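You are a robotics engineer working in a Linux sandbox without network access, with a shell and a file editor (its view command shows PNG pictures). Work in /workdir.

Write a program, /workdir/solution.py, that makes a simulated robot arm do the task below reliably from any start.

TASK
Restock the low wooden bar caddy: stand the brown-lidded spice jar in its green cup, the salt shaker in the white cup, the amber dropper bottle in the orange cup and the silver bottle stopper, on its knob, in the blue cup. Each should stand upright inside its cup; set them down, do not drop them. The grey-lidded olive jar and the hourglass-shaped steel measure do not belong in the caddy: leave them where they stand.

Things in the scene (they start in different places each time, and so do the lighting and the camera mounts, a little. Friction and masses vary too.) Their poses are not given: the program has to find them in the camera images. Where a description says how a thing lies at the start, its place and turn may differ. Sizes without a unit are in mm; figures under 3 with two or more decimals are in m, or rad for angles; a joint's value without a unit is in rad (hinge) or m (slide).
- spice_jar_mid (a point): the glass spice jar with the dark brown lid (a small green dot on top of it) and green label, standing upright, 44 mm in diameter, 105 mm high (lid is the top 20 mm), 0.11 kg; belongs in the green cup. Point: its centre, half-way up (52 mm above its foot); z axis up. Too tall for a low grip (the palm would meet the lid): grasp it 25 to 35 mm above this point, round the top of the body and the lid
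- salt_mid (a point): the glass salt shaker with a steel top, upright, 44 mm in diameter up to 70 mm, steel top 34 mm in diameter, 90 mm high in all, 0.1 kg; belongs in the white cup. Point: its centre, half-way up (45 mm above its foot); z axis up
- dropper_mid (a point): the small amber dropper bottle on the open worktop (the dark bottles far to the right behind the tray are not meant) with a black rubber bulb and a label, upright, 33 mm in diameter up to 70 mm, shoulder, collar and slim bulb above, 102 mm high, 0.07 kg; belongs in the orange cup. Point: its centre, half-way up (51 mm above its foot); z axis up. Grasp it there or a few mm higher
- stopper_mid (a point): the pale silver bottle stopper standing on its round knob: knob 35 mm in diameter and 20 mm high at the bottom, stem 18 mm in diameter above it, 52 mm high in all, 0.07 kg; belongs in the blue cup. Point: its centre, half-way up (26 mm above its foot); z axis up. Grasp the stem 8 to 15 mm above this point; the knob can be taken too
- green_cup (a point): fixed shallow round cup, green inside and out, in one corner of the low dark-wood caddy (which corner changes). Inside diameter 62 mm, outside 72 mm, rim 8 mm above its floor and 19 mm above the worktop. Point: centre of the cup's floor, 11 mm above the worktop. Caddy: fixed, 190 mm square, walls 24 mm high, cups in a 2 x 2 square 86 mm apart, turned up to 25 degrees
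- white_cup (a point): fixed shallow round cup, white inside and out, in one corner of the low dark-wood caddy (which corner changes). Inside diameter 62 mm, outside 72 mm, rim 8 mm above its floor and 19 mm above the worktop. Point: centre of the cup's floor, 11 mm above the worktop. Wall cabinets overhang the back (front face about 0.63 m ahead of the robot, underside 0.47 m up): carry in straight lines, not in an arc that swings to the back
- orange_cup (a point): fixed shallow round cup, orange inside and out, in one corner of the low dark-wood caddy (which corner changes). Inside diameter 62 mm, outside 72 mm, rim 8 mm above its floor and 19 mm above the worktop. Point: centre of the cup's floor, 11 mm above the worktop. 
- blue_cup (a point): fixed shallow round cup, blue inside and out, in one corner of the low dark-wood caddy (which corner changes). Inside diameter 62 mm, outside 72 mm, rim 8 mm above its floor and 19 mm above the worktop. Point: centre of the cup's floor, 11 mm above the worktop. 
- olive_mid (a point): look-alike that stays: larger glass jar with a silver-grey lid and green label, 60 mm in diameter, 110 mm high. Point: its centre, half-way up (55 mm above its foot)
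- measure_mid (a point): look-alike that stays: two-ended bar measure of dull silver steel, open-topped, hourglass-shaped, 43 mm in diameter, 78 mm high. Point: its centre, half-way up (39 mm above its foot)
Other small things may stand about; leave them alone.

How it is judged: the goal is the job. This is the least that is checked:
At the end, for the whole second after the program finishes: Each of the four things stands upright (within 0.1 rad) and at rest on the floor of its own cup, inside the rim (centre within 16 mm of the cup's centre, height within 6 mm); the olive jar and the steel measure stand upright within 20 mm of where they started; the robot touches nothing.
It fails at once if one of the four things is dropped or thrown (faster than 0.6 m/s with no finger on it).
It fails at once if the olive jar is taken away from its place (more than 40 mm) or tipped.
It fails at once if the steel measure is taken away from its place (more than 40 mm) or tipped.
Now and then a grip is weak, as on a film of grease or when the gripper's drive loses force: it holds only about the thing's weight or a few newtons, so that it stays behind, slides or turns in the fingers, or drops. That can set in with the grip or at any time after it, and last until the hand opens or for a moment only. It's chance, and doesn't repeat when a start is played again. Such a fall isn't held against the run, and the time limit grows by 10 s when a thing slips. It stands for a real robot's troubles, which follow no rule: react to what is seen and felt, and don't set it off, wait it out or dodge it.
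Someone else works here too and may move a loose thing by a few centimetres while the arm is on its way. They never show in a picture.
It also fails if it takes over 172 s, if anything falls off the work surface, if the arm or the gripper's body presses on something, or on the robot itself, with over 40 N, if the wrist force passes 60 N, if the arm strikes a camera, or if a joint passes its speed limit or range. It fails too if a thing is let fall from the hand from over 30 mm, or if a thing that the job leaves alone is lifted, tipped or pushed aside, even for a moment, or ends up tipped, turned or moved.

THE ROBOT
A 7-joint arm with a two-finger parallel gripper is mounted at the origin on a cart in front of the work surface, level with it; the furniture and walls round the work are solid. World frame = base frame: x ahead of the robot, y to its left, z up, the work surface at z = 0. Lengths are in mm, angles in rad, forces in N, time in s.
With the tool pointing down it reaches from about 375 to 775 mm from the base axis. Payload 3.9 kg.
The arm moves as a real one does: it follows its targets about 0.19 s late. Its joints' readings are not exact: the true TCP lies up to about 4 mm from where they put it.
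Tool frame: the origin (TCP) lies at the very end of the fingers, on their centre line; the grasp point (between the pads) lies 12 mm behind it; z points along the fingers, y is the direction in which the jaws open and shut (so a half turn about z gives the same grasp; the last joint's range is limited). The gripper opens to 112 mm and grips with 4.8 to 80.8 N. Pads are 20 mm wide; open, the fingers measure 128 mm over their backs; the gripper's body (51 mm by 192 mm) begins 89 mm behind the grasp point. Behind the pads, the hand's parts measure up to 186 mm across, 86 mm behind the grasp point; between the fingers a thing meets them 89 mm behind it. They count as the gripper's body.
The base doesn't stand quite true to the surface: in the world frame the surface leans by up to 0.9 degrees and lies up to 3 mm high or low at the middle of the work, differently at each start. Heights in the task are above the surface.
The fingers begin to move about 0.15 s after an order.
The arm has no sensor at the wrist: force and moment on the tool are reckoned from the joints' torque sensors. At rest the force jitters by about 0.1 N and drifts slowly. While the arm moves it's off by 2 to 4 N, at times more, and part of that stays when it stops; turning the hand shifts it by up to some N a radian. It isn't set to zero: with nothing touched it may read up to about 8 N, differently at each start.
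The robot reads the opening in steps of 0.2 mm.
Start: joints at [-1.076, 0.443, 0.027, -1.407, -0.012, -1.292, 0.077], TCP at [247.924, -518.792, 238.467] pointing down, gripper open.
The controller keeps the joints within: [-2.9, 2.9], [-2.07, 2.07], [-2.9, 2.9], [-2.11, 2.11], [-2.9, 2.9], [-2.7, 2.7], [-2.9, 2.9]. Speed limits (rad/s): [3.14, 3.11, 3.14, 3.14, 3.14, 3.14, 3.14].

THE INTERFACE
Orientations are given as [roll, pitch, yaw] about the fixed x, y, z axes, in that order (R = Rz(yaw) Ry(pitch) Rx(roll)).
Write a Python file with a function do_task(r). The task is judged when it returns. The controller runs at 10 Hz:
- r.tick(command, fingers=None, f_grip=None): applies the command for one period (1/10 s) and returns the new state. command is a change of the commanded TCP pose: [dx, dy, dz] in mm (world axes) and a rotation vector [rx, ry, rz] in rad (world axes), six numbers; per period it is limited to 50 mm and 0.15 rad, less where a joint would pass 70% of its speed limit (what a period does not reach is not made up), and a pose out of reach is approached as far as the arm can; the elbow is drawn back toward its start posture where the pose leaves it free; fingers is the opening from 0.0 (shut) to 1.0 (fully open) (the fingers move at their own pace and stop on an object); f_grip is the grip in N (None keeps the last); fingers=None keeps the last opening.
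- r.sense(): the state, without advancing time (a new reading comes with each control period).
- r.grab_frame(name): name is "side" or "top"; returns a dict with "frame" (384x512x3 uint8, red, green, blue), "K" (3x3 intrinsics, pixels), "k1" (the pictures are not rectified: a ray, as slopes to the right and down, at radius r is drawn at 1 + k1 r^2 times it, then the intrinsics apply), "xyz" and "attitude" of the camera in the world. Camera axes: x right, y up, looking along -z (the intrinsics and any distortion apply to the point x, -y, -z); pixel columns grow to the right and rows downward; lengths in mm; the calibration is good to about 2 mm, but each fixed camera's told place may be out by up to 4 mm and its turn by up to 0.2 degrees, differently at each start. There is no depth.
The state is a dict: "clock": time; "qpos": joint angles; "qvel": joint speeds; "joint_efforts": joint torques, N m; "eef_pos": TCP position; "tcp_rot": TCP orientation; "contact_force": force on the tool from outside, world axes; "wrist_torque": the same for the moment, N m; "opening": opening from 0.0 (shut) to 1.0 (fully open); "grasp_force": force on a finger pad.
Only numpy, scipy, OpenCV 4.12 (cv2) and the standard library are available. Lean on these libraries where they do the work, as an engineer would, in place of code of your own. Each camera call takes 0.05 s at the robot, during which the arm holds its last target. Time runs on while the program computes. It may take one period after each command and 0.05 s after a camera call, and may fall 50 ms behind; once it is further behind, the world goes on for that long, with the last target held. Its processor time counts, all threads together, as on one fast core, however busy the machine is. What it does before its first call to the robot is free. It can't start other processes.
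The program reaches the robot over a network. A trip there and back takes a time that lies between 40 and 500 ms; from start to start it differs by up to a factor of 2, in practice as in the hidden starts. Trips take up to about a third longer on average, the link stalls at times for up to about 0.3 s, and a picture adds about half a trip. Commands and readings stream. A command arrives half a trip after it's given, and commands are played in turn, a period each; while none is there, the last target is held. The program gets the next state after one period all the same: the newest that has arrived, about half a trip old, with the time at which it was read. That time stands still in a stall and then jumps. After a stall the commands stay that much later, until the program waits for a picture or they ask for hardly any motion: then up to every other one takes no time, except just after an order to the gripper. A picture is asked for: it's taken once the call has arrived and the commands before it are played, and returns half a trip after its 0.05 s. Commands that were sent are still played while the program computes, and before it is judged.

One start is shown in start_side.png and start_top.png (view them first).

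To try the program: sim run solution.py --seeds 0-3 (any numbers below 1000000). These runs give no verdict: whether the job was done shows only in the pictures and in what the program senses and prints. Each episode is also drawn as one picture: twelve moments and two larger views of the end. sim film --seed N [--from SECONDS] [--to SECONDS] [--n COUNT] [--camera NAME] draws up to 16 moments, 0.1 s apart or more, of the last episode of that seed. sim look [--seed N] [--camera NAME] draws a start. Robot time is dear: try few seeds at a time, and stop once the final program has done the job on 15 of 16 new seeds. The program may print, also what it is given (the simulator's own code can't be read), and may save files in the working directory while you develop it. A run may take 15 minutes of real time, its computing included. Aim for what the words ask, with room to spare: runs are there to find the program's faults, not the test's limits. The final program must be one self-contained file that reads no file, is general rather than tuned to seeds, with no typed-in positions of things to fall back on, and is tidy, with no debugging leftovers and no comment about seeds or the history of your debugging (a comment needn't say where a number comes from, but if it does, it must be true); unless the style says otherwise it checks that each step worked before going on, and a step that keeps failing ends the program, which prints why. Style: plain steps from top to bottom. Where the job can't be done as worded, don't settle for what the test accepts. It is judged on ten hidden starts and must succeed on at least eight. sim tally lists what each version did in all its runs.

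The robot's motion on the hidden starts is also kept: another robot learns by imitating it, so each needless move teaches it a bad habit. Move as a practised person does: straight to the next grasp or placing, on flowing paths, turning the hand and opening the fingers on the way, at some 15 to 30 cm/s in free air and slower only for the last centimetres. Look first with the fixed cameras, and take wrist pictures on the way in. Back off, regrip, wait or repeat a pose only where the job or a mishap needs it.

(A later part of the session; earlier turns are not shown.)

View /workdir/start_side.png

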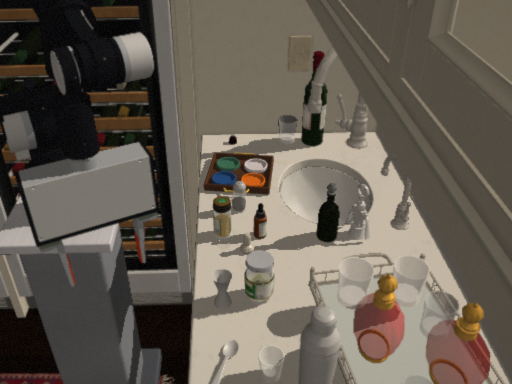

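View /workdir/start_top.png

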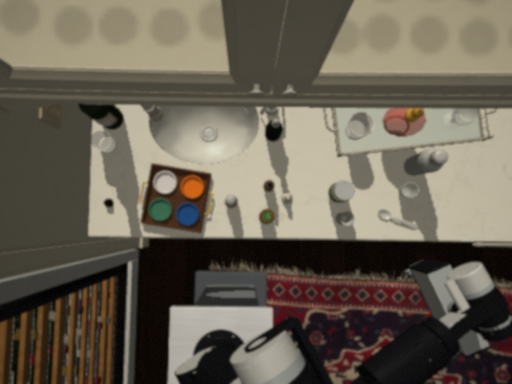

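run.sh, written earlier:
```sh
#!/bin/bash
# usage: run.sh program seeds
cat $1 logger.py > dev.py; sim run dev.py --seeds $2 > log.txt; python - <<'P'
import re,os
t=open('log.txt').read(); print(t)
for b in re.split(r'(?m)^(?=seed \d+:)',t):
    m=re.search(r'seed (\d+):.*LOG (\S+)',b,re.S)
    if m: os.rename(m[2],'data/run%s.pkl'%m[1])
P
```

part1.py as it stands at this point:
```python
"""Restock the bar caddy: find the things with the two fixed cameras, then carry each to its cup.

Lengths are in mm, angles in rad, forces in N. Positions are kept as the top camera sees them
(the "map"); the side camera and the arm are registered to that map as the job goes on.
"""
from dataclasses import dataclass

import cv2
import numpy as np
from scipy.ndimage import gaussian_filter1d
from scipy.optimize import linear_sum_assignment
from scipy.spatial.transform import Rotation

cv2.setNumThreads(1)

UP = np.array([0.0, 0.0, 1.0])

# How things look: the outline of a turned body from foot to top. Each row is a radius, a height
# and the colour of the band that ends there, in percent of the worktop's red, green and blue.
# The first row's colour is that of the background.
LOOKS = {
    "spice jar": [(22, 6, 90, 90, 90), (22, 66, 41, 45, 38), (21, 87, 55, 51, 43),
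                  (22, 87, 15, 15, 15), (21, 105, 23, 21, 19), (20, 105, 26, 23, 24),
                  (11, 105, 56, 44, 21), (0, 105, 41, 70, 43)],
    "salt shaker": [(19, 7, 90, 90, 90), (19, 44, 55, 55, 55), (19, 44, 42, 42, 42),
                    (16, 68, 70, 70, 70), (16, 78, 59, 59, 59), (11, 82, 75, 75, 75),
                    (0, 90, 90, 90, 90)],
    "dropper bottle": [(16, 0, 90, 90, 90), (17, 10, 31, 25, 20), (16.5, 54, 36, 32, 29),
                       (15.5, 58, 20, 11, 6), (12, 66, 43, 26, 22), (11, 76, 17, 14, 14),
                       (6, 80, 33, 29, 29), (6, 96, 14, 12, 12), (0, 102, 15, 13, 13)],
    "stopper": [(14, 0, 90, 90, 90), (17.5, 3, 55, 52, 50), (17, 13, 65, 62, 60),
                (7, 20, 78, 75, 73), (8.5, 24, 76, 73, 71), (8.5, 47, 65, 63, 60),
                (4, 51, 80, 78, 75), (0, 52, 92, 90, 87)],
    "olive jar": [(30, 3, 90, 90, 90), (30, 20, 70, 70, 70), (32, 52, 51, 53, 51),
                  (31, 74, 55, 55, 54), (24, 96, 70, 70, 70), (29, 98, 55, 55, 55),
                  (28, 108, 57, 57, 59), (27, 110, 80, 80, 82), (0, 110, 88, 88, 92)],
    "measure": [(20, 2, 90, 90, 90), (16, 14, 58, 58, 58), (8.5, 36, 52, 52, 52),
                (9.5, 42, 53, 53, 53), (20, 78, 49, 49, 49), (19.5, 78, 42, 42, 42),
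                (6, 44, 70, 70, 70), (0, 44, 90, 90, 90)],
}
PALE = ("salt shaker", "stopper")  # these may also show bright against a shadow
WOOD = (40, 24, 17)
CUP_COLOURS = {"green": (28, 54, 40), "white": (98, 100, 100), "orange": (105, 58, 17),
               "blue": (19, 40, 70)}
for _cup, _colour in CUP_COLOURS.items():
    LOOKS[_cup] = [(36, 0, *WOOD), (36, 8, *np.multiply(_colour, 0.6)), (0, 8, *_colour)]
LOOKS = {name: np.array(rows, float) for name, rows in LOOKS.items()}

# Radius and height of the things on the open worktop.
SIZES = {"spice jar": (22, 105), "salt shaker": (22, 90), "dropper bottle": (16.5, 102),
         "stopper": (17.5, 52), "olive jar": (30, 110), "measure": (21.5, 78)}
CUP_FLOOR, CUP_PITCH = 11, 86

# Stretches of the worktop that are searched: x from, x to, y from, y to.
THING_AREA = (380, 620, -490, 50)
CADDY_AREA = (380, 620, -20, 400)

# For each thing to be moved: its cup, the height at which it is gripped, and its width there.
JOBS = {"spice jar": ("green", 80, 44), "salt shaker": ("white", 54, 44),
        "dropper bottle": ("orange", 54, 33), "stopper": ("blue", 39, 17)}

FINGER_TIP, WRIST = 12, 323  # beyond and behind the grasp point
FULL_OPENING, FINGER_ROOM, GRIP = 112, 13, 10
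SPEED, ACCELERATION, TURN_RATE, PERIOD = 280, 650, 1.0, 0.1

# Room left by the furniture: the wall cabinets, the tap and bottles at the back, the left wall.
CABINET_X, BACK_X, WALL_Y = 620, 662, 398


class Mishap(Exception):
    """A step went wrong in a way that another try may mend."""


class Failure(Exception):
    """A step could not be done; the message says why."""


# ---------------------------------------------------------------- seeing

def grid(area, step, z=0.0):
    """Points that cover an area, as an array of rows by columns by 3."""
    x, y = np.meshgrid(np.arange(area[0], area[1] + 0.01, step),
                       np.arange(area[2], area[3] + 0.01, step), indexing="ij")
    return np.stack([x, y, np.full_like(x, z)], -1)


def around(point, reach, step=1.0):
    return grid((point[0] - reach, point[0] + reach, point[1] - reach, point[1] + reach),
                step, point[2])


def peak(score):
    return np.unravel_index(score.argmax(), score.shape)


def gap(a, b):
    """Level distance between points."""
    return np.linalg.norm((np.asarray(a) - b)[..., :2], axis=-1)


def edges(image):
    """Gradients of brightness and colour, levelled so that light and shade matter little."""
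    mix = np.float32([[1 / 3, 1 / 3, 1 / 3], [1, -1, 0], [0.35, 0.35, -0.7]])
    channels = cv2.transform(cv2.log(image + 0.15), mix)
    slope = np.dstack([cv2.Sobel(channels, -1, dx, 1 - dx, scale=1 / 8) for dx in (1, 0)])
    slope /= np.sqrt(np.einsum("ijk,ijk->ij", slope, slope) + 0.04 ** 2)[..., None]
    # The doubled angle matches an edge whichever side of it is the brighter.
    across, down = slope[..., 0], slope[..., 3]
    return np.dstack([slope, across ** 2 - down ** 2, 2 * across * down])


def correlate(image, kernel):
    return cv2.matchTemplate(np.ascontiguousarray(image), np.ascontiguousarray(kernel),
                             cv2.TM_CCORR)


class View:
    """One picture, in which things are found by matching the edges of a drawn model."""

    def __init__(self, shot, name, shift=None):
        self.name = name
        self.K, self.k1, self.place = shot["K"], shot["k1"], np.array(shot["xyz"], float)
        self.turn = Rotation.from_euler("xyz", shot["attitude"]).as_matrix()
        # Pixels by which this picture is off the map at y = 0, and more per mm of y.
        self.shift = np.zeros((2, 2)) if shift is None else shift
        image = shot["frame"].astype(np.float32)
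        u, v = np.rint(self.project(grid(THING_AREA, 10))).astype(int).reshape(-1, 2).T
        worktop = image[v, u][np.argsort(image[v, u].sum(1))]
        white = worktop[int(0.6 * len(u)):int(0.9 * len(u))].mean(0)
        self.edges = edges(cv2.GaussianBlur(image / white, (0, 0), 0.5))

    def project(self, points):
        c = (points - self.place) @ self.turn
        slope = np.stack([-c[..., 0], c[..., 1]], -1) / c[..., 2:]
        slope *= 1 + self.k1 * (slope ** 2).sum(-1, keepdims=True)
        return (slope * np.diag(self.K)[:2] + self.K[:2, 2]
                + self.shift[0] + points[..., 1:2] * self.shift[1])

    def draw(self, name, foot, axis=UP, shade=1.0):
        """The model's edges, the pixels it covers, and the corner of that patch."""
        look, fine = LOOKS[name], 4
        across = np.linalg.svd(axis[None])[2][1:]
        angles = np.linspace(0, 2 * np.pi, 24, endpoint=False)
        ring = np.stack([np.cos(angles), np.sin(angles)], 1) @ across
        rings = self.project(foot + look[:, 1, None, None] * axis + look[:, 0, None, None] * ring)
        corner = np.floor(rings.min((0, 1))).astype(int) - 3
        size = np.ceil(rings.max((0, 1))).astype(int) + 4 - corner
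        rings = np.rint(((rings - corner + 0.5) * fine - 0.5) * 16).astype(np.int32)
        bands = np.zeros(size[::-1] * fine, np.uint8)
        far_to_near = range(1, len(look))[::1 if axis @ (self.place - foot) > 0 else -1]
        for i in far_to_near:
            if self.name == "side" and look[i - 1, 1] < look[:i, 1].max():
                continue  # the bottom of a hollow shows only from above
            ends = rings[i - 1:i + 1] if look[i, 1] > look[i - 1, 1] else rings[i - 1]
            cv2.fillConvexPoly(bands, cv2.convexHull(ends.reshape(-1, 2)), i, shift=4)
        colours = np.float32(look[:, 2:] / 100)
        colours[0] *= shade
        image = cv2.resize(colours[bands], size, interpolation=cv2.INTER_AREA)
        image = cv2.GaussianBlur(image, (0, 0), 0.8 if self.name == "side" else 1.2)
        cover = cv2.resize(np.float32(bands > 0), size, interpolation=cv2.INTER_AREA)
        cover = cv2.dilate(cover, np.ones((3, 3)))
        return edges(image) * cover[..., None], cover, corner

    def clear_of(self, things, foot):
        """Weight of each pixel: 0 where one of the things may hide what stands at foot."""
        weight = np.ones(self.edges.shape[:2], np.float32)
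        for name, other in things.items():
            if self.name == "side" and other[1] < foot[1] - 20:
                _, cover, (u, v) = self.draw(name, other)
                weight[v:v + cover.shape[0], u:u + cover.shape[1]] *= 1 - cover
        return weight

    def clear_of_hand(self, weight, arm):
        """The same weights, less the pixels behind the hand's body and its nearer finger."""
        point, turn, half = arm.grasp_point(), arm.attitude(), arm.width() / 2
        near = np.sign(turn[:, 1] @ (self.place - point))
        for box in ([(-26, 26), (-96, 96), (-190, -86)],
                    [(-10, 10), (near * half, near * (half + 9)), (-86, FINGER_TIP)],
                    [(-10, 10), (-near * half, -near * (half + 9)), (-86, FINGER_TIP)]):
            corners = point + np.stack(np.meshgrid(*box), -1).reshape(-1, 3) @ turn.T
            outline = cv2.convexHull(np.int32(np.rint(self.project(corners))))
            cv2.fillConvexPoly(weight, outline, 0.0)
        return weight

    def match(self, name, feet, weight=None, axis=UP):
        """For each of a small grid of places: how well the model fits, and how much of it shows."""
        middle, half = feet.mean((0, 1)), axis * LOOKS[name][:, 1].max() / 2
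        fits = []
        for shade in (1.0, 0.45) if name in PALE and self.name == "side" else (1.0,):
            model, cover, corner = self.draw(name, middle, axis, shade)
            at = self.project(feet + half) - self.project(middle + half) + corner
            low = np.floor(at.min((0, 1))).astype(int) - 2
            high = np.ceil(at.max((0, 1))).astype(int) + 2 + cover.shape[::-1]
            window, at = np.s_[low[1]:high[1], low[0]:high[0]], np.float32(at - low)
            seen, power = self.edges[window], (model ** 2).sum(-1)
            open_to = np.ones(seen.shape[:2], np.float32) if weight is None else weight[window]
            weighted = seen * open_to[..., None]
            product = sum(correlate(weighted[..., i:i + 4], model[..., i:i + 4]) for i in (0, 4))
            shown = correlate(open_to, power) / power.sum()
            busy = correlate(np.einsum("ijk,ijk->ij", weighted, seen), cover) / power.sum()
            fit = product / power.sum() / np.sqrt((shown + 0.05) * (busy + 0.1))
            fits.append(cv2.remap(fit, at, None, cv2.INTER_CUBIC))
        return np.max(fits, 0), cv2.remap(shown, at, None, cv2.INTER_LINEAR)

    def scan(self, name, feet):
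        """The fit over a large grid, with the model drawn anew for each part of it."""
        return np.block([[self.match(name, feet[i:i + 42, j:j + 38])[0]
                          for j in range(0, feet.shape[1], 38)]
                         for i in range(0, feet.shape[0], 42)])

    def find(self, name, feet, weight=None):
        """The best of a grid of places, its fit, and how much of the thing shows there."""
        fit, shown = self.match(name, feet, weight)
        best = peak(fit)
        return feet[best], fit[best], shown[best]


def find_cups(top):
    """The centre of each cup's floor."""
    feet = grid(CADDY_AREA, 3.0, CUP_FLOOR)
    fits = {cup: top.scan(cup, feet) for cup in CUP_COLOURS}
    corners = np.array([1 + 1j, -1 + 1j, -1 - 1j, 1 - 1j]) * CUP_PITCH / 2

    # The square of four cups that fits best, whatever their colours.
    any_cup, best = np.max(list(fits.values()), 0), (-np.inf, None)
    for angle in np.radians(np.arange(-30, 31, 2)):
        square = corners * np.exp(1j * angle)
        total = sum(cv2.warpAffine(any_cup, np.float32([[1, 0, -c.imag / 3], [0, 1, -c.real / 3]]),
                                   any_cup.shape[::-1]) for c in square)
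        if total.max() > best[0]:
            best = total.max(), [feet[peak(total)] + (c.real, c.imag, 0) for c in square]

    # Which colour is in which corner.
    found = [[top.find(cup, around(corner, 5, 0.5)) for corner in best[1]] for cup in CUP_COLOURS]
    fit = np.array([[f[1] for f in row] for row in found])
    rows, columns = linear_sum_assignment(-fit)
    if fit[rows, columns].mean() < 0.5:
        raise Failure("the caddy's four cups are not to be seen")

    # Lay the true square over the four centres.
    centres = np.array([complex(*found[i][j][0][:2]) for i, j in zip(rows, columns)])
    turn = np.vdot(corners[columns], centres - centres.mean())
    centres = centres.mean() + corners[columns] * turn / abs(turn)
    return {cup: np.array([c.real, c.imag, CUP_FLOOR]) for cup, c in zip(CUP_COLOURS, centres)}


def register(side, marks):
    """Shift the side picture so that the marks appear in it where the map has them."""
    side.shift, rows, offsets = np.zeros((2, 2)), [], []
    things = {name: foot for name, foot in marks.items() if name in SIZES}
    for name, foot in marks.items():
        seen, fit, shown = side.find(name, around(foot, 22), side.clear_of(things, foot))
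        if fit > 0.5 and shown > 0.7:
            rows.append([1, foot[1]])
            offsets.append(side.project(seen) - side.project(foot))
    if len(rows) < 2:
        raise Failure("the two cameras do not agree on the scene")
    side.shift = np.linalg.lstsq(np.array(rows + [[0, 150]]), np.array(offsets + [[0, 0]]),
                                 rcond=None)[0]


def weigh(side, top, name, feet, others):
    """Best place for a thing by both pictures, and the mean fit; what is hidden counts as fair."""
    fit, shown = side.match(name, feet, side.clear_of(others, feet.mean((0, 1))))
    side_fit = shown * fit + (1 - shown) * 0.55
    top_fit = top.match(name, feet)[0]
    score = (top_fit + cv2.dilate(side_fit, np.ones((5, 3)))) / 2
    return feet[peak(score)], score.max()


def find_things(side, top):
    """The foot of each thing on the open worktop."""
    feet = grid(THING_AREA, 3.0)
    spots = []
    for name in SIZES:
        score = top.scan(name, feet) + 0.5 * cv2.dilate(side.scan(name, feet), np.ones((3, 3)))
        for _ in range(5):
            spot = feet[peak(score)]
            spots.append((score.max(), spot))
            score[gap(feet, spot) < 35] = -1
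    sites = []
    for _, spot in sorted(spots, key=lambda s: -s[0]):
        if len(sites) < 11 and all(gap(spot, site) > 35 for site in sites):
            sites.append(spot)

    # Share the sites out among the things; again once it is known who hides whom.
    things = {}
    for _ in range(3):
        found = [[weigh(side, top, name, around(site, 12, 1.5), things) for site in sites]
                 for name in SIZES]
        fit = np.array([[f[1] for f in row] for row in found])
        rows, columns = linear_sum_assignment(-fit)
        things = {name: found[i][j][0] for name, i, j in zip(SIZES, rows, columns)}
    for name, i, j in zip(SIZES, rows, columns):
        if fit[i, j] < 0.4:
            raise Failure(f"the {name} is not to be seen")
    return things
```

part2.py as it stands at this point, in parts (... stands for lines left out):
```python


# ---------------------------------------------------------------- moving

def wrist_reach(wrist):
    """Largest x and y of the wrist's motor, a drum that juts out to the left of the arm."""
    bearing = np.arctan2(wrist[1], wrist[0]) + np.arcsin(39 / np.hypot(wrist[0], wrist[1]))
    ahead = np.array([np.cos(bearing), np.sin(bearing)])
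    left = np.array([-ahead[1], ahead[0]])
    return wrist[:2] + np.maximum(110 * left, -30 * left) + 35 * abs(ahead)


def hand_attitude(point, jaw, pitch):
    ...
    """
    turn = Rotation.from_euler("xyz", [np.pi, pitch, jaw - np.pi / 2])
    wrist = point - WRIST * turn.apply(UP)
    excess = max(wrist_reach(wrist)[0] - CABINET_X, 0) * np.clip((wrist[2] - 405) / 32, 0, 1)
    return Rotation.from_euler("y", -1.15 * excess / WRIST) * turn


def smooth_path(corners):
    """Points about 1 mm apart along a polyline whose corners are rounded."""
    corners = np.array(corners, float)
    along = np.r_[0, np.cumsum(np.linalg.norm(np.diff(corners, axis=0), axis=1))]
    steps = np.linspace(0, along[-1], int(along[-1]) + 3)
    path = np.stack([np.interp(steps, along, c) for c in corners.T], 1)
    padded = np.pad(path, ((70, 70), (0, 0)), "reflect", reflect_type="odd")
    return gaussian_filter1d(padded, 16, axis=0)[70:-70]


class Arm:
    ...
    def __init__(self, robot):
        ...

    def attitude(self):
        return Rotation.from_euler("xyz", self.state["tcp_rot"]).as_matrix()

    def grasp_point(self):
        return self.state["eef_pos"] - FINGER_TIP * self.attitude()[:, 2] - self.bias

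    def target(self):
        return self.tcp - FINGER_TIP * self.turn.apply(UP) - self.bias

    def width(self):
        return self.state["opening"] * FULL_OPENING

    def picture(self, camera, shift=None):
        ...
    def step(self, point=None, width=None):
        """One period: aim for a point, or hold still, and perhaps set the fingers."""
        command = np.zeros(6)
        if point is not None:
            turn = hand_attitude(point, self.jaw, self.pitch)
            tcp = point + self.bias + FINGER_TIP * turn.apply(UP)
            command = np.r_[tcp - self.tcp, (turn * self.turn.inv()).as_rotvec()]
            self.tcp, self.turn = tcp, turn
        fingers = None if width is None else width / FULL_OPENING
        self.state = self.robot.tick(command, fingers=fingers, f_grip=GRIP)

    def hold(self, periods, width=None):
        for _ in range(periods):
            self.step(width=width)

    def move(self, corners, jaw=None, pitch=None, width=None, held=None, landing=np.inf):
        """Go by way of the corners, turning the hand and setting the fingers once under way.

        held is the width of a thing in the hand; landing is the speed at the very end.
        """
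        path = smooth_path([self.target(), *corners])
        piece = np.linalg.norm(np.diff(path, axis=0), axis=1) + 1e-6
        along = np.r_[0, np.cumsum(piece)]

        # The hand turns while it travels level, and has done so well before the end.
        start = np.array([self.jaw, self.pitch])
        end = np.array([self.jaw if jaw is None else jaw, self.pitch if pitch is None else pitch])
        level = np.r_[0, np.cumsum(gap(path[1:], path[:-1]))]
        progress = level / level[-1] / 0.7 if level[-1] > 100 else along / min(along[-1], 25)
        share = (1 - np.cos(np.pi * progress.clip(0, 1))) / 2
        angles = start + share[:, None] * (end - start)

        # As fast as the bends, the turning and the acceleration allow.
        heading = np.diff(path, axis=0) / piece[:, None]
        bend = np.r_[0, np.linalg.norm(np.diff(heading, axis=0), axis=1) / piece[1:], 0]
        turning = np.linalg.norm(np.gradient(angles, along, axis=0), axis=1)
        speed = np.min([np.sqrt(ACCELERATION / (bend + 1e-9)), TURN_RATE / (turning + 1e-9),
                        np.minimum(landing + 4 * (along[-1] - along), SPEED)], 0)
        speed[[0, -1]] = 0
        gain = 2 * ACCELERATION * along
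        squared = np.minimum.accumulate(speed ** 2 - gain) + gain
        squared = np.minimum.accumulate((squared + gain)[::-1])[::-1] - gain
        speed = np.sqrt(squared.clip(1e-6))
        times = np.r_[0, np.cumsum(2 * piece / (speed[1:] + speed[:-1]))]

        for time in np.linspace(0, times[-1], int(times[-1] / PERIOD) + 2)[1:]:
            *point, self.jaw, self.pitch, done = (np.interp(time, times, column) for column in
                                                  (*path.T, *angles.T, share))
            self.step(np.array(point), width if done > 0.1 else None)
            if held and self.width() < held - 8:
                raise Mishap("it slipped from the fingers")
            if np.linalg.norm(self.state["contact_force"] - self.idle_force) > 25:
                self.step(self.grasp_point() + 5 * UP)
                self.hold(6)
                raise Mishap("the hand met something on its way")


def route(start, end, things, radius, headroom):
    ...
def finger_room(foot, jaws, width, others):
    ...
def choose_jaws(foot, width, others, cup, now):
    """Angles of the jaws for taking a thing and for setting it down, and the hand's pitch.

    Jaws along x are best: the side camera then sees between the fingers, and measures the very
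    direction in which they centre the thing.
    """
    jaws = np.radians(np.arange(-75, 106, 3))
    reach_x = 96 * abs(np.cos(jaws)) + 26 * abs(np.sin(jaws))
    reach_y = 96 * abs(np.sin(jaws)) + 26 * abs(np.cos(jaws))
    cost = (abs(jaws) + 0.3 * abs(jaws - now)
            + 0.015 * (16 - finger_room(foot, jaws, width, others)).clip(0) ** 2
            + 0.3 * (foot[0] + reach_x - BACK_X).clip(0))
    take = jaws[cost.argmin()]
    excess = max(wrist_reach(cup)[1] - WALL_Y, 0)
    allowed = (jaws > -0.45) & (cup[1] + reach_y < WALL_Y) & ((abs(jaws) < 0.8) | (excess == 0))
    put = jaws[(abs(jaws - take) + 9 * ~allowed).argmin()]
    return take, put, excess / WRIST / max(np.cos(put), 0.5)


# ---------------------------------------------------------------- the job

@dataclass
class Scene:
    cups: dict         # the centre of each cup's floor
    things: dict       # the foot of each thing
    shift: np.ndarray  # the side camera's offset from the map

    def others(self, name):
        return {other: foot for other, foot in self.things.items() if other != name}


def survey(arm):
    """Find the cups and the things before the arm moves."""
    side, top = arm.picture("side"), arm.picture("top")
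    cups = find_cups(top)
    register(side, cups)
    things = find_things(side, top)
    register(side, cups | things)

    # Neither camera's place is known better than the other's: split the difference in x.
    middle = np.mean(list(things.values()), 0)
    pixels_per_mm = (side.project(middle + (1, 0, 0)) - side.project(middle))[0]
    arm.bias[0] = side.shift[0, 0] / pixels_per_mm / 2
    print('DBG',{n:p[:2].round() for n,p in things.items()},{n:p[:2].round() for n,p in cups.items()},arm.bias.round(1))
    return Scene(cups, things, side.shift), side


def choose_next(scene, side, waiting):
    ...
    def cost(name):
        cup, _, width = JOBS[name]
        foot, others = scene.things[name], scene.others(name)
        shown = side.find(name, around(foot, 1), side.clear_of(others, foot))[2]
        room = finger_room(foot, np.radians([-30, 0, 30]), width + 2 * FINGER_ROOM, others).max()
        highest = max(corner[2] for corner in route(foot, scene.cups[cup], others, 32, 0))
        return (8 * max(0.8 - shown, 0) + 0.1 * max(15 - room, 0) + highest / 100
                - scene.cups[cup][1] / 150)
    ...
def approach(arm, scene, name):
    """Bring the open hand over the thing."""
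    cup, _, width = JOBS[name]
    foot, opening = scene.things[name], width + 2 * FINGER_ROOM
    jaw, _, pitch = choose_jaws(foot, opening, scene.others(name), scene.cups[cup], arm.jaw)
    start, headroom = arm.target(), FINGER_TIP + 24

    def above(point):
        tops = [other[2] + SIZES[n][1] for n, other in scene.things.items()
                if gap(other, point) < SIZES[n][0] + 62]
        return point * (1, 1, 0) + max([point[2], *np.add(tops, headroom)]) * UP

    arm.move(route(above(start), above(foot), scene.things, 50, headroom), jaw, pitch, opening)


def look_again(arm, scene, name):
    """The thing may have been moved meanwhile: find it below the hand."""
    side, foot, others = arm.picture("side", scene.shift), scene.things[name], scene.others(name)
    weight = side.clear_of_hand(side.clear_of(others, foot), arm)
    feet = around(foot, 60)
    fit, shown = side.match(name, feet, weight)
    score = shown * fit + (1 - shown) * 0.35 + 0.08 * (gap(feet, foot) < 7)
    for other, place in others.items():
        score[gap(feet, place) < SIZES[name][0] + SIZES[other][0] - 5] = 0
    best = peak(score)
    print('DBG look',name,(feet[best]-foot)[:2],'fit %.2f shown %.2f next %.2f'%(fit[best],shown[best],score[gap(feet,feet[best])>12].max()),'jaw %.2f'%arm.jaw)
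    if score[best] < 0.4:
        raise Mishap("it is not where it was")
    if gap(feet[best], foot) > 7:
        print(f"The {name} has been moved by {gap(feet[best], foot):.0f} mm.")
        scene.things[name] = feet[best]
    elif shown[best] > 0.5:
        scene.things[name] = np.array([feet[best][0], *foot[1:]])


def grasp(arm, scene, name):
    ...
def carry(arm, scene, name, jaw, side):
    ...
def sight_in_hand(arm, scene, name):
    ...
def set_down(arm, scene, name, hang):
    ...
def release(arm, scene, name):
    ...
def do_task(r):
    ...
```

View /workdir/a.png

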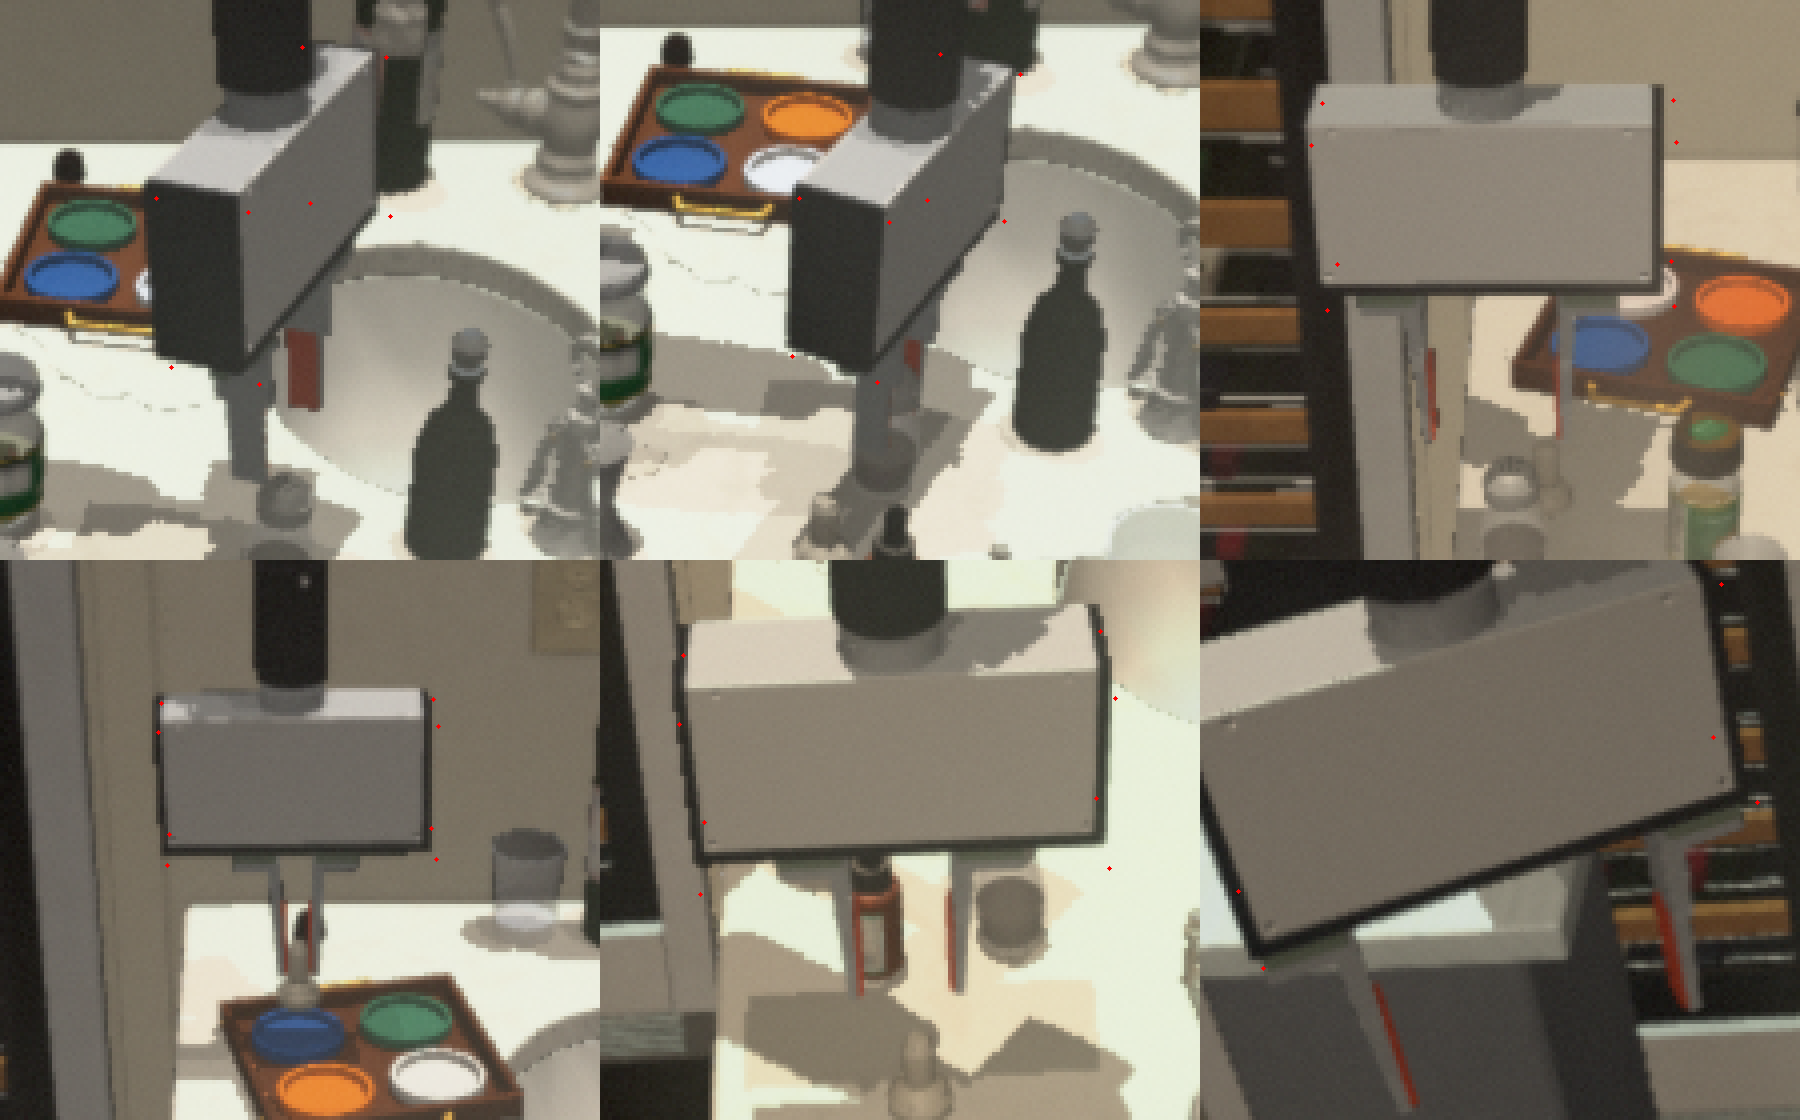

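```bash
cd /workdir; python - <<'E'
s=open('part1.py').read()
a=s.index('    def draw(self');b=s.index('    def scan(')
s=s[:a]+'''    def solids(self, name, foot, axis):
        """A thing's model: the background's colour, and convex solids from far to near."""
        look = LOOKS[name]
        across = np.linalg.svd(axis[None])[2][1:]
        angles = np.linspace(0, 2 * np.pi, 24, endpoint=False)
        ring = np.stack([np.cos(angles), np.sin(angles)], 1) @ across
        rings = foot + look[:, 1, None, None] * axis + look[:, 0, None, None] * ring
        solids = []
        for i in range(1, len(look)):
            # The bottom of a hollow shows only from above.
            if self.name == "top" or look[i - 1, 1] == look[:i, 1].max():
                ends = rings[i - 1:i + 1] if look[i, 1] > look[i - 1, 1] else rings[i - 1]
                solids.append((ends.reshape(-1, 3), look[i, 2:]))
        return look[0, 2:], solids[::1 if axis @ (self.place - foot) > 0 else -1]

    def draw(self, background, solids):
        """A model's edges, the pixels it covers, and the corner of that patch."""
        fine, outlines = 4, [self.project(points) for points, _ in solids]
        corner = np.floor(np.vstack(outlines).min(0)).astype(int) - 3
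        size = np.ceil(np.vstack(outlines).max(0)).astype(int) + 4 - corner
        labels = np.zeros(size[::-1] * fine, np.uint8)
        for label, outline in enumerate(outlines, 1):
            outline = np.int32(np.rint(((outline - corner + 0.5) * fine - 0.5) * 16))
            cv2.fillConvexPoly(labels, cv2.convexHull(outline), label, shift=4)
        colours = np.float32([background, *(colour for _, colour in solids)]) / 100
        image = cv2.resize(colours.take(labels, 0), size, interpolation=cv2.INTER_AREA)
        image = cv2.GaussianBlur(image, (0, 0), 0.8 if self.name == "side" else 1.2)
        cover = cv2.resize(np.float32(labels > 0), size, interpolation=cv2.INTER_AREA)
        cover = cv2.dilate(cover, np.ones((3, 3)))
        return edges(image) * cover[..., None], cover, corner

    def clear_of(self, things, foot, arm=None):
        """Weight of each pixel: 0 where the things or the hand may hide what stands at foot."""
        weight = np.ones(self.edges.shape[:2], np.uint8)
        solids = [points for name, other in things.items()
                  if self.name == "side" and other[1] < foot[1] - 20
                  for points, _ in self.solids(name, other, UP)[1]]
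        if arm is not None:
            half = arm.width() / 2
            solids += [arm.box((-26, 26), (-96, 96), (-200, -86)),
                       arm.box((-10, 10), (half, half + 8), (-86, FINGER_TIP)),
                       arm.box((-10, 10), (-half, -half - 8), (-86, FINGER_TIP))]
        for points in solids:
            cv2.fillConvexPoly(weight, cv2.convexHull(np.int32(np.rint(self.project(points)))), 0)
        return np.float32(cv2.erode(weight, np.ones((3, 3))))

    def slide(self, drawing, moves, weight=None):
        """For each move of a drawing, in pixels: how well it fits, and how much of it shows."""
        model, cover, corner = drawing
        low = np.floor((corner + moves).min((0, 1))).astype(int) - 2
        high = np.ceil((corner + moves).max((0, 1))).astype(int) + 2 + cover.shape[::-1]
        low = low.clip(0)
        window, at = np.s_[low[1]:high[1], low[0]:high[0]], np.float32(corner + moves - low)
        seen, power = self.edges[window], (model ** 2).sum(-1)
        weight = np.ones(seen.shape[:2], np.float32) if weight is None else weight[window]
        weighted = seen * weight[..., None]
        product = sum(correlate(weighted[..., i:i + 4], model[..., i:i + 4]) for i in (0, 4))
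        shown = correlate(weight, power) / power.sum()
        busy = correlate(np.einsum("ijk,ijk->ij", weighted, seen), cover) / power.sum()
        fit = product / power.sum() / np.sqrt((shown + 0.05) * (busy + 0.1))
        return cv2.remap(fit, at, None, cv2.INTER_CUBIC), cv2.remap(shown, at, None, cv2.INTER_LINEAR)

    def match(self, name, feet, weight=None, axis=UP):
        """For each of a small grid of places: how well a thing fits, and how much of it shows."""
        middle, half = feet.mean((0, 1)), axis * LOOKS[name][:, 1].max() / 2
        background, solids = self.solids(name, middle, axis)
        moves = self.project(feet + half) - self.project(middle + half)
        fit, shown = self.slide(self.draw(background, solids), moves, weight)
        if name in PALE and self.name == "side":
            fit = np.maximum(fit, self.slide(self.draw(0.45 * background, solids), moves, weight)[0])
        return fit, shown

    def find_hand(self, arm):
        """How far, in x and z, the hand's body shows from where the arm reads it; and the fit."""
        near = 25.5 * np.sign(arm.attitude()[:, 0] @ (self.place - arm.grasp_point()))
        solids = [(arm.box((-25.5, 25.5), (-H[0], H[0]), (-H[1], -H[2])), (13, 13, 13)),
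                  (arm.box((near,), (-H[3], H[3]), (-H[1], -H[4])), (55, 55, 55)),
                  (arm.box((-25.5, 25.5), (-H[3], H[3]), (-H[1],)), (75, 75, 75))]
        offsets = grid((-16, 16, -16, 16), 0.5)[..., [0, 2, 1]]
        middle = solids[1][0].mean(0)
        moves = self.project(middle + offsets) - self.project(middle)
        fit = self.slide(self.draw((50, 50, 50), solids), moves)[0]
        return offsets[peak(fit)], fit.max()

'''+s[b:]
s+='H=[96,197,93,92,97]\n'
open('part1.py','w').write(s)
s=open('part2.py').read()
s=s.replace('''    def target(self)''','''    def box(self, *sides):
        """Corners of a box fixed to the hand, given by its extents from the grasp point."""
        corners = np.stack(np.meshgrid(*sides), -1).reshape(-1, 3)
        return self.grasp_point() + corners @ self.attitude().T

    def target(self)''')
import re
s=re.sub(r'side.clear_of_hand\(side.clear_of\((.*)\), arm\)',r'side.clear_of(\1, arm)',s)
open('part2.py','w').write(s)
E
cat part1.py part2.py > try.py; cat > t5.py <<'E'
import pickle,importlib,sys
exec(open('try.py').read())
np.set_printoptions(precision=1,suppress=True)
class Fake:
    def __init__(s,st): s.st=st
    def sense(s): return s.st
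items=[]
for sd in (7,8,9,10):
    F=[e for e in pickle.load(open('data/run%d.pkl'%sd,'rb')) if e[0]=='f']
    side,top=View(F[0][2],'side'),View(F[1][2],'top'); cups=find_cups(top); register(side,cups); th=find_things(side,top); register(side,cups|th)
    for e in F:
        if e[1]=='side' and e[3]['clock']>2: items.append((sd,View(e[2],'side',side.shift),Arm(Fake(e[3]))))
J=lambda: np.mean([v.find_hand(a)[1] for _,v,a in items])
best=J(); print(best)
for it in range(3):
  for i in (0,1,3,4):
    for d in (1,-1):
        while True:
            H[i]+=d; j=J()
            if j>best: best=j
            else: H[i]-=d; break
print(H,best)
for sd,v,a in items: print(sd,'%.1f'%a.state['clock'],a.grasp_point(),'v %.2f'%abs(a.state['qvel']).max(),*v.find_hand(a),v.shift[0])
E
python t5.py
```

```text
0.64303094
[96, 195, 93, 91, 101] 0.7087439
7 4.7 [ 585.5 -204.8  133.3] v 0.15 [-3.   0.   1.5] 0.59399617 [-1.7 -0.7]
7 7.1 [ 586.6 -203.9   56.1] v 0.02 [0.5 0.  2. ] 0.61921865 [-1.7 -0.7]
8 5.2 [436.1 -87.8 144.3] v 0.09 [-5.   0.   0.5] 0.7164829 [0.7 1.4]
8 9.5 [442.9 270.  123.7] v 0.04 [1.  0.  0.5] 0.7321893 [0.7 1.4]
8 11.3 [440.7 267.8  97.1] v 0.02 [0.5 0.  0. ] 0.7336379 [0.7 1.4]
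8 15.1 [ 474.6 -411.3   91.1] v 0.06 [-3.5  0.  15.5] 0.6699823 [0.7 1.4]
8 20.9 [526.7 289.7  82.8] v 0.02 [1. 0. 0.] 0.73096454 [0.7 1.4]
8 23.6 [524.5 287.8  49.6] v 0.02 [1.5 0.  0.5] 0.7241872 [0.7 1.4]
8 26.9 [ 534.  -283.8  129. ] v 0.08 [-3.   0.  11.5] 0.70565146 [0.7 1.4]
8 29.3 [ 534.9 -288.4   55.6] v 0.01 [-2.5  0.   0. ] 0.6897233 [0.7 1.4]
9 5.5 [511.3 -29.3  92. ] v 0.09 [-2.   0.   6.5] 0.77117753 [-3.3  0. ]
9 8.9 [460.8 173.4  84.2] v 0.03 [5.  0.  2.5] 0.80526376 [-3.3  0. ]
9 9.7 [461.2 173.3  82.6] v 0.02 [4.5 0.  2.5] 0.7840738 [-3.3  0. ]
10 4.7 [ 403.7 -149.7  130.8] v 0.10 [-6.5  0.   1.5] 0.7025799 [-0.6 -1.5]
10 7.3 [ 406.4 -145.5   56.1] v 0.02 [-2.  0.  2.] 0.65202916 [-0.6 -1.5]
```

```bash
cd /workdir; python - <<'E'
import pickle,numpy as np
from scipy.spatial.transform import Rotation as Ro
S=[e[4] for s in (7,8,9,10) for e in pickle.load(open('data/run%d.pkl'%s,'rb')) if e[0]=='t']
Q=np.array([s['qpos'] for s in S]);P=np.array([s['eef_pos'] for s in S])
T=Ro.identity(len(Q));Ms=[]
for i,(a,g) in enumerate(zip('zyzyzyz',(1,1,1,-1,1,-1,1))): T=T*Ro.from_euler(a,g*Q[:,i:i+1]); Ms.append(T.as_matrix())
cols={'z':np.tile([[0],[0],[1]],(len(Q),1,1)),'1x':Ms[0][:,:,:1],'1y':Ms[0][:,:,1:2],'2z':Ms[1][:,:,2:],'3x':Ms[2][:,:,:1],'3y':Ms[2][:,:,1:2],'4z':Ms[3][:,:,2:],'4x':Ms[3][:,:,:1],'5y':Ms[5][:,:,1:2],'6z':Ms[5][:,:,2:],'6x':Ms[5][:,:,:1]}
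A=np.concatenate(list(cols.values()),2).reshape(-1,len(cols)); x,res,*_=np.linalg.lstsq(A,P.ravel(),rcond=None); print(dict(zip(cols,x.round(1))),res)
res,_=pickle.load(open('data/truth.pkl','rb'))
print(sorted([(int(np.hypot(*p[:2])),n,s) for s,r in res.items() for n,p in r.items()])[:8]); print(Q.min(0),Q.max(0))
E
```

```text
{'z': np.float64(276.6), '1x': np.float64(0.0), '1y': np.float64(76.4), '2z': np.float64(465.6), '3x': np.float64(0.0), '3y': np.float64(-68.7), '4z': np.float64(386.9), '4x': np.float64(0.0), '5y': np.float64(-46.3), '6z': np.float64(351.4), '6x': np.float64(0.0)} [2.84081081e-23]
[(413, 'measure', 4), (422, 'measure', 12), (426, 'measure', 6), (430, 'salt', 10), (430, 'stopper', 10), (431, 'olive', 7), (438, 'stopper', 13), (443, 'dropper', 3)]
[-1.07614388  0.24601161 -0.14864965 -2.04975802 -0.10322134 -1.29164786
  0.06184576] [ 0.61177002  0.76808393  0.18440136 -1.40719893  0.0796585  -0.66131543
  2.22050643]
```

```bash
cd /workdir; python - <<'E'
s=open('part1.py').read()
s=s.replace('H=[96,197,93,92,97]\n','')
s=s.replace('(-H[0], H[0]), (-H[1], -H[2])','(-96, 96), (-195, -93)').replace('(-H[3], H[3]), (-H[1], -H[4])','(-91, 91), (-195, -101)').replace('(-H[3], H[3]), (-H[1],)','(-91, 91), (-195,)')
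s=s.replace('12, 323','12, 339').replace('("white", 54, 44)','("white", 60, 36)')
open('part1.py','w').write(s)
s=open('part2.py').read()
a=s.index('def wrist_reach');b=s.index('def smooth_path')
s=s[:a]+'''def wrist_reach(x, y):
    """Largest x and y of the wrist's motor, a drum that juts out to the left of the arm."""
    bearing = np.arctan2(y, x) + np.arcsin(39 / np.hypot(x, y))
    sin, cos = np.sin(bearing), np.cos(bearing)
    return x + np.maximum(-110 * sin, 30 * sin) + 35 * cos, y + 110 * cos + 35 * abs(sin)


def lean(x, y, z, jaw, pitch):
    """The hand's lean about y that keeps the wrist off the cabinets and the elbow off its stop."""
    x, y = x + WRIST * np.sin(pitch) * np.sin(jaw), y - WRIST * np.sin(pitch) * np.cos(jaw)
    z = z + WRIST * np.cos(pitch)
    too_far = (wrist_reach(x, y)[0] - CABINET_X).clip(0) * np.clip((z - 415) / 26, 0, 1)
    too_near = (440 - np.sqrt(x ** 2 + y ** 2 + (z - 277) ** 2)).clip(0)
    return 1.15 * (too_near - too_far) / WRIST


def hand_attitude(point, jaw, pitch):
    """The hand pointing down, its jaws at an angle to x, pitched about the line of the jaws."""
    return (Rotation.from_euler("y", lean(*point, jaw, pitch))
            * Rotation.from_euler("xyz", [np.pi, pitch, jaw - np.pi / 2]))


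'''+s[b:]
s=s.replace('''        turning = np.linalg.norm(np.gradient(angles, along, axis=0), axis=1)
''','''        swing = np.c_[angles, 3 * lean(*path.T, *angles.T)]
        turning = np.linalg.norm(np.gradient(swing, along, axis=0), axis=1)
''')
s=s.replace('wrist_reach(cup)[1]','wrist_reach(*cup[:2])[1]')
s=s.replace('''held=None, landing=np.inf):''','''held=None, landing=np.inf, bump=25):''')
s=s.replace('''            if held and self.width() < held - 8:
''','''            if held and self.width() < 3:
''').replace('self.idle_force) > 25','self.idle_force) > bump')
s=s[:s.index('def look_again')]+'''def search_near(side, scene, name, arm):
    """Seek a thing round its last place.

    Returns the likeliest place, its score, the last place's score, and how much shows there.
    """
    foot, others = scene.things[name], scene.others(name)
    feet = around(foot, 50)
    fit, shown = side.match(name, feet, side.clear_of(others, foot, arm))
    score = shown * fit + (1 - shown) * 0.35
    unmoved = gap(feet, foot) < 7
    score[unmoved] += 0.08
    for other, place in others.items():
        score[gap(feet, place) < SIZES[name][0] + SIZES[other][0] - 5] = 0
    best = peak(score)
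    return feet[best], score[best], score[unmoved].max(), shown[best]


def follow_moves(side, scene, names, arm):
    """Note which of the named things have plainly been moved."""
    for name in names:
        place, score, before, shown = search_near(side, scene, name, arm)
        if score > max(0.5, before + 0.15) and shown > 0.6:
            print(f"The {name} has been moved by {gap(place, scene.things[name]):.0f} mm.")
            scene.things[name] = place


def look_again(arm, scene, name):
    """Things may have been moved meanwhile: find this one anew. False if it is not about."""
    side, foot = arm.picture("side", scene.shift), scene.things[name]
    follow_moves(side, scene, [other for other in scene.others(name) if other not in scene.done
                               and gap(scene.things[other], foot) < 150], arm)
    place, score, before, shown = search_near(side, scene, name, arm)
    print('DBG look',name,(place-foot)[:2],'score %.2f before %.2f shown %.2f'%(score,before,shown),'jaw %.2f'%arm.jaw,'t %.1f'%arm.state['clock'])
    if score < 0.4:
        return False
    if gap(place, foot) >= 7:
        print(f"The {name} has been moved by {gap(place, foot):.0f} mm.")
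        scene.things[name] = place
    elif shown > 0.5:
        scene.things[name] = np.array([place[0], *foot[1:]])
    return True


def grasp(arm, scene, name):
    """Lower the hand round the thing and shut it. Returns the jaws' angle for setting down."""
    cup, height, width = JOBS[name]
    foot = scene.things[name]
    jaw, put, pitch = choose_jaws(foot, opening(name), scene.others(name), scene.cups[cup], arm.jaw)
    over = foot * (1, 1, 0) + arm.target()[2] * UP
    arm.move([over - 8 * UP, foot + height * UP], jaw, pitch, landing=45)
    for _ in range(20):
        before = arm.width()
        # Aim a little higher, lest the arm, still settling, press the gripped thing down.
        arm.step(foot + (height + 1.5) * UP, width=0)
        if arm.width() < opening(name) - 10 and before - arm.width() < 0.5 and arm.fresh:
            break
    print('DBG grip %.1f %.1f'%(arm.width(),arm.state["grasp_force"]))
    if abs(arm.width() - width) > 4:
        raise Mishap(f"the fingers shut to {arm.width():.0f} mm, not {width} mm")
    if arm.state["grasp_force"] < GRIP / 2:
        raise Mishap("the grip is weak")
    return put


def way_to_cup(scene, name):
    """Corners of the grasp point's way from the thing's place to above its cup."""
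    cup, height, _ = JOBS[name]
    lift = max(SIZES[name][1] - height + FINGER_TIP + 18, CARRY)
    corners = route(scene.things[name] + lift * UP, scene.cups[cup] + (CARRY - CUP_FLOOR) * UP,
                    scene.others(name), 32, 32)
    return [corner + height * UP for corner in corners]


def sight_hand(arm, scene, side):
    """Register the arm to the map by where its hand shows, at rest over the caddy."""
    offset, fit = side.find_hand(arm)
    print('DBG hand',offset,'%.2f'%fit)
    if fit > 0.4:
        arm.bias = arm.bias - offset
        scene.caddy_bias = arm.bias


def carry(arm, scene, name, jaw):
    """Lift the thing and bring it down to just above its cup's floor."""
    cup, height, width = JOBS[name]
    corners, goal = way_to_cup(scene, name), scene.cups[cup] + height * UP
    if scene.caddy_bias is None:
        arm.move(corners, jaw, held=width, landing=40)
        arm.hold(3)
        sight_hand(arm, scene, arm.picture("side", scene.shift))
        corners = [goal + 25 * UP]
    else:
        arm.bias = scene.caddy_bias
        corners[0] = arm.target() * (1, 1, 0) + corners[0][2] * UP
    arm.move([*corners, goal + 4 * UP], jaw, held=width, landing=25)


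def set_down(arm, scene, name):
    """Lower the thing until the cup's floor is felt."""
    cup, height, _ = JOBS[name]
    goal = scene.cups[cup] + height * UP
    forces = []
    for _ in range(80):
        now = arm.grasp_point()[2]
        forces.append(arm.state["contact_force"][2])
        if forces[-1] > min(np.median(forces) + 4.5, arm.idle_force[2] + 8) or now < goal[2] - 12:
            break
        if arm.width() < 3:
            raise Mishap("it slipped from the fingers")
        # Creep down, never far ahead of the arm: its readings come late.
        target = arm.target()[2]
        arm.step(goal * (1, 1, 0) + np.clip(min(now - 6, goal[2] - 3), target - 1.4, target) * UP)
    print('DBG touch %.1f'%(now-goal[2]),'w %.1f t %.1f'%(arm.width(),arm.state['clock']))
    arm.step(goal * (1, 1, 0) + min(now + 0.3, goal[2] + 4) * UP)


def release(arm, scene, name):
    """Open the hand and see that the thing stands in its cup."""
    arm.hold(3, opening(name))
    side = arm.picture("side", scene.shift)
    floor = scene.things[name] = scene.cups[JOBS[name][0]]
    sight_hand(arm, scene, side)
    seen, fit, shown = side.find(name, around(floor, 20), side.clear_of(scene.others(name), floor, arm))
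    print('DBG placed',(seen-floor)[:2].round(1),'fit %.2f shown %.2f'%(fit,shown))
    scene.done.append(name)
    follow_moves(side, scene, [other for other in SIZES if other not in scene.done], arm)


def withdraw(arm, scene):
    """Rise, and draw back over the cart to where the hand hides nothing."""
    start = arm.target() * (1, 1, 0) + max(arm.target()[2], 160) * UP
    arm.move([start, np.array([320, 200 if start[1] > -100 else -250, 250])])


def do_task(r):
    arm = Arm(r)
    try:
        scene, side = survey(arm)
        while len(scene.done) < len(JOBS):
            name = choose_next(scene, side, [name for name in JOBS if name not in scene.done])
            approach(arm, scene, name)
            if not look_again(arm, scene, name):
                raise Mishap("it is not where it was")
            jaw = grasp(arm, scene, name)
            carry(arm, scene, name, jaw)
            set_down(arm, scene, name)
            release(arm, scene, name)
    except (Failure, Mishap) as trouble:
        print(f"Stopped: {trouble}.", arm.state['clock'])
        arm.hold(3, 80); arm.picture("side")
    withdraw(arm, scene)
    arm.picture("side"), arm.picture("top")
'''
s=s.replace('''    shift: np.ndarray  # the side camera's offset from the map
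''','''    shift: np.ndarray  # the side camera's offset from the map
    worktop_bias: np.ndarray  # the arm's frame less the map's, among the loose things
    caddy_bias: np.ndarray  # the same over the caddy, once it has been measured
    done: list
''').replace('Scene(cups, things, side.shift)','Scene(cups, things, side.shift, arm.bias, None, [])')
s=s.replace('''    foot, opening = scene.things[name], width + 2 * FINGER_ROOM
''','''    foot, arm.bias = scene.things[name], scene.worktop_bias
''').replace('choose_jaws(foot, opening, scene','choose_jaws(foot, opening(name), scene').replace('jaw, pitch, opening)','jaw, pitch, opening(name))').replace('width + 2 * FINGER_ROOM, others','opening(name), others')
s=s.replace('def survey(arm)','''def opening(name):
    """How far the fingers open to go round a thing."""
    return JOBS[name][2] + 2 * FINGER_ROOM


def survey(arm)''')
s=s.replace('''        self.state = self.robot.tick(command, fingers=fingers, f_grip=GRIP)
''','''        clock = self.state["clock"]
        self.state = self.robot.tick(command, fingers=fingers, f_grip=GRIP)
        self.fresh = self.state["clock"] > clock + PERIOD / 3  # not so while the link stalls
''')
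open('part2.py','w').write(s)
s=open('part1.py').read()
s=s.replace('SPEED, ACC','CARRY = 60  # height of a carried thing\'s foot where nothing is in the way\nSPEED, ACC')
open('part1.py','w').write(s)
E
cat part1.py part2.py > try.py; ./run.sh try.py 7-10
```

```text
seed 7: ran (44.09 s, 1.97 s of it while the program computed)
  peaks (forces smoothed over 0.04 s; joint_speed as a share of its limit): {'wrist_N': 29.75, 'joint_speed': 0.21}
  printed:
    DBG {'spice jar': array([ 412., -416.]), 'salt shaker': array([ 588., -204.]), 'dropper bottle': array([ 574., -352.]), 'stopper': array([ 544., -284.]), 'olive jar': array([ 414., -118.]), 'measure': array([ 413., -262.])} {'green': array([490., 248.]), 'white': array([555., 145.]), 'orange': array([574., 229.]), 'blue': array([471., 164.])} [-2.  0.  0.]
    DBG look salt shaker [ 0. -2.] score 0.67 before 0.67 shown 1.00 jaw 1.05 t 4.8
    DBG grip 35.3 9.9
    DBG hand [-1.5  0.  -2.5] 0.71
    DBG touch 4.1 w 35.3 t 10.7
    DBG hand [1. 0. 0.] 0.71
    DBG placed [ 1. -2.] fit 0.52 shown 0.53
    DBG look stopper [-1.  1.] score 0.56 before 0.56 shown 1.00 jaw 0.00 t 14.4
    DBG grip 16.6 10.3
    DBG touch 2.9 w 16.6 t 19.6
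    DBG hand [0. 0. 0.] 0.77
    DBG placed [-1.  2.] fit 0.53 shown 0.99
    DBG look spice jar [ 0. -1.] score 0.75 before 0.75 shown 1.00 jaw 0.00 t 23.6
    DBG grip 43.6 10.0
    DBG touch 8.7 w 43.6 t 29.1
    DBG hand [ 0.5  0.  -1. ] 0.76
    DBG placed [ 1. -2.] fit 0.44 shown 0.93
    DBG look dropper bottle [0. 3.] score 0.83 before 0.83 shown 1.00 jaw -0.79 t 33.1
    DBG grip 31.7 10.0
    DBG touch 4.9 w 31.7 t 39.5
    DBG hand [ 0.   0.  -0.5] 0.75
    DBG placed [ 0. -5.] fit 0.49 shown 0.60
    LOG data/r1799219602262344436.pkl
seed 8: ran (45.78 s, 2.08 s of it while the program computed)
  peaks (forces smoothed over 0.04 s; joint_speed as a share of its limit): {'wrist_N': 26.89, 'joint_speed': 0.33}; upsets: ['spice_jar was moved 16 mm at 4.4 s']
  printed:
    DBG {'spice jar': array([438., -84.]), 'salt shaker': array([ 534., -288.]), 'dropper bottle': array([ 455., -301.]), 'stopper': array([ 474., -414.]), 'olive jar': array([ 527., -134.]), 'measure': array([ 416., -210.])} {'green': array([442., 269.]), 'white': array([546., 205.]), 'orange': array([462., 185.]), 'blue': array([526., 288.])} [0.9 0.  0. ]
    DBG look spice jar [ 9. 14.] score 0.72 before 0.50 shown 1.00 jaw 0.00 t 5.0
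    The spice jar has been moved by 17 mm.
    DBG grip 43.6 10.0
    DBG hand [1. 0. 1.] 0.72
    DBG touch 2.7 w 43.6 t 10.7
    DBG hand [ 0.  0. -1.] 0.72
    DBG placed [1. 1.] fit 0.44 shown 1.00
    DBG look stopper [0. 0.] score 0.59 before 0.59 shown 1.00 jaw 0.00 t 15.7
    DBG grip 16.3 10.1
    DBG touch 0.0 w 16.3 t 22.0
    DBG hand [1.  0.  0.5] 0.73
    DBG placed [-1. -6.] fit 0.53 shown 0.99
    DBG look salt shaker [-1.  0.] score 0.69 before 0.69 shown 1.00 jaw 0.00 t 26.3
    DBG grip 35.3 10.2
    DBG touch 1.6 w 35.3 t 31.8
    DBG hand [0. 0. 0.] 0.73
    DBG placed [ 0. -3.] fit 0.33 shown 1.00
    DBG look dropper bottle [0. 0.] score 0.82 before 0.82 shown 1.00 jaw 0.00 t 35.8
    DBG grip 32.2 10.0
    DBG touch 1.6 w 32.2 t 41.2
    DBG hand [-2.  0. -1.] 0.70
    DBG placed [-1. -2.] fit 0.40 shown 1.00
    LOG data/r1799219603647771380.pkl
seed 9: ran (19.77 s, 1.98 s of it while the program computed)
  peaks (forces smoothed over 0.04 s; joint_speed as a share of its limit): {'wrist_N': 23.7, 'joint_speed': 0.32}; upsets: ['spice_jar was moved 22 mm at 4.4 s']
  printed:
    DBG {'spice jar': array([ 582., -152.]), 'salt shaker': array([ 558., -354.]), 'dropper bottle': array([ 454., -355.]), 'stopper': array([518., -26.]), 'olive jar': array([ 450., -224.]), 'measure': array([ 436., -102.])} {'green': array([549., 192.]), 'white': array([567., 108.]), 'orange': array([483.,  90.]), 'blue': array([465., 174.])} [-4.1  0.   0. ]
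    The spice jar has been moved by 22 mm.
    DBG look stopper [-1. -3.] score 0.81 before 0.81 shown 1.00 jaw 0.00 t 5.1
    DBG grip 16.1 10.0
    DBG hand [0.5 0.  3. ] 0.79
    DBG touch 4.3 w 16.1 t 10.0
    DBG hand [ 0.   0.  -0.5] 0.78
    DBG placed [-1. -4.] fit 0.46 shown 1.00
    DBG look spice jar [ 0. -1.] score 0.87 before 0.87 shown 1.00 jaw 0.00 t 13.1
    DBG grip 43.6 10.0
    Stopped: it slipped from the fingers. 15.4167
    LOG data/r1799219590929433048.pkl
seed 10: ran (11.62 s, 2.1 s of it while the program computed)
  peaks (forces smoothed over 0.04 s; joint_speed as a share of its limit): {'wrist_N': 8.04, 'joint_speed': 0.34}
  printed:
    DBG {'spice jar': array([ 524., -134.]), 'salt shaker': array([ 406., -145.]), 'dropper bottle': array([ 436., -276.]), 'stopper': array([425., -70.]), 'olive jar': array([ 412., -390.]), 'measure': array([ 545., -223.])} {'green': array([543.,  78.]), 'white': array([485., 184.]), 'orange': array([567., 160.]), 'blue': array([460., 102.])} [-0.7  0.   0. ]
    DBG look salt shaker [ 1. -2.] score 0.60 before 0.60 shown 0.99 jaw 0.00 t 4.7
    DBG grip 36.0 10.2
    Stopped: it slipped from the fingers. 7.4083
    LOG data/r1799219581502697592.pkl
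seed 7 drawn, picture: /workdir/pics/film_35_7.png
seed 8 drawn, picture: /workdir/pics/film_35_8.png
seed 9 drawn, picture: /workdir/pics/film_35_9.png
seed 10 drawn, picture: /workdir/pics/film_35_10.png
4 run
```

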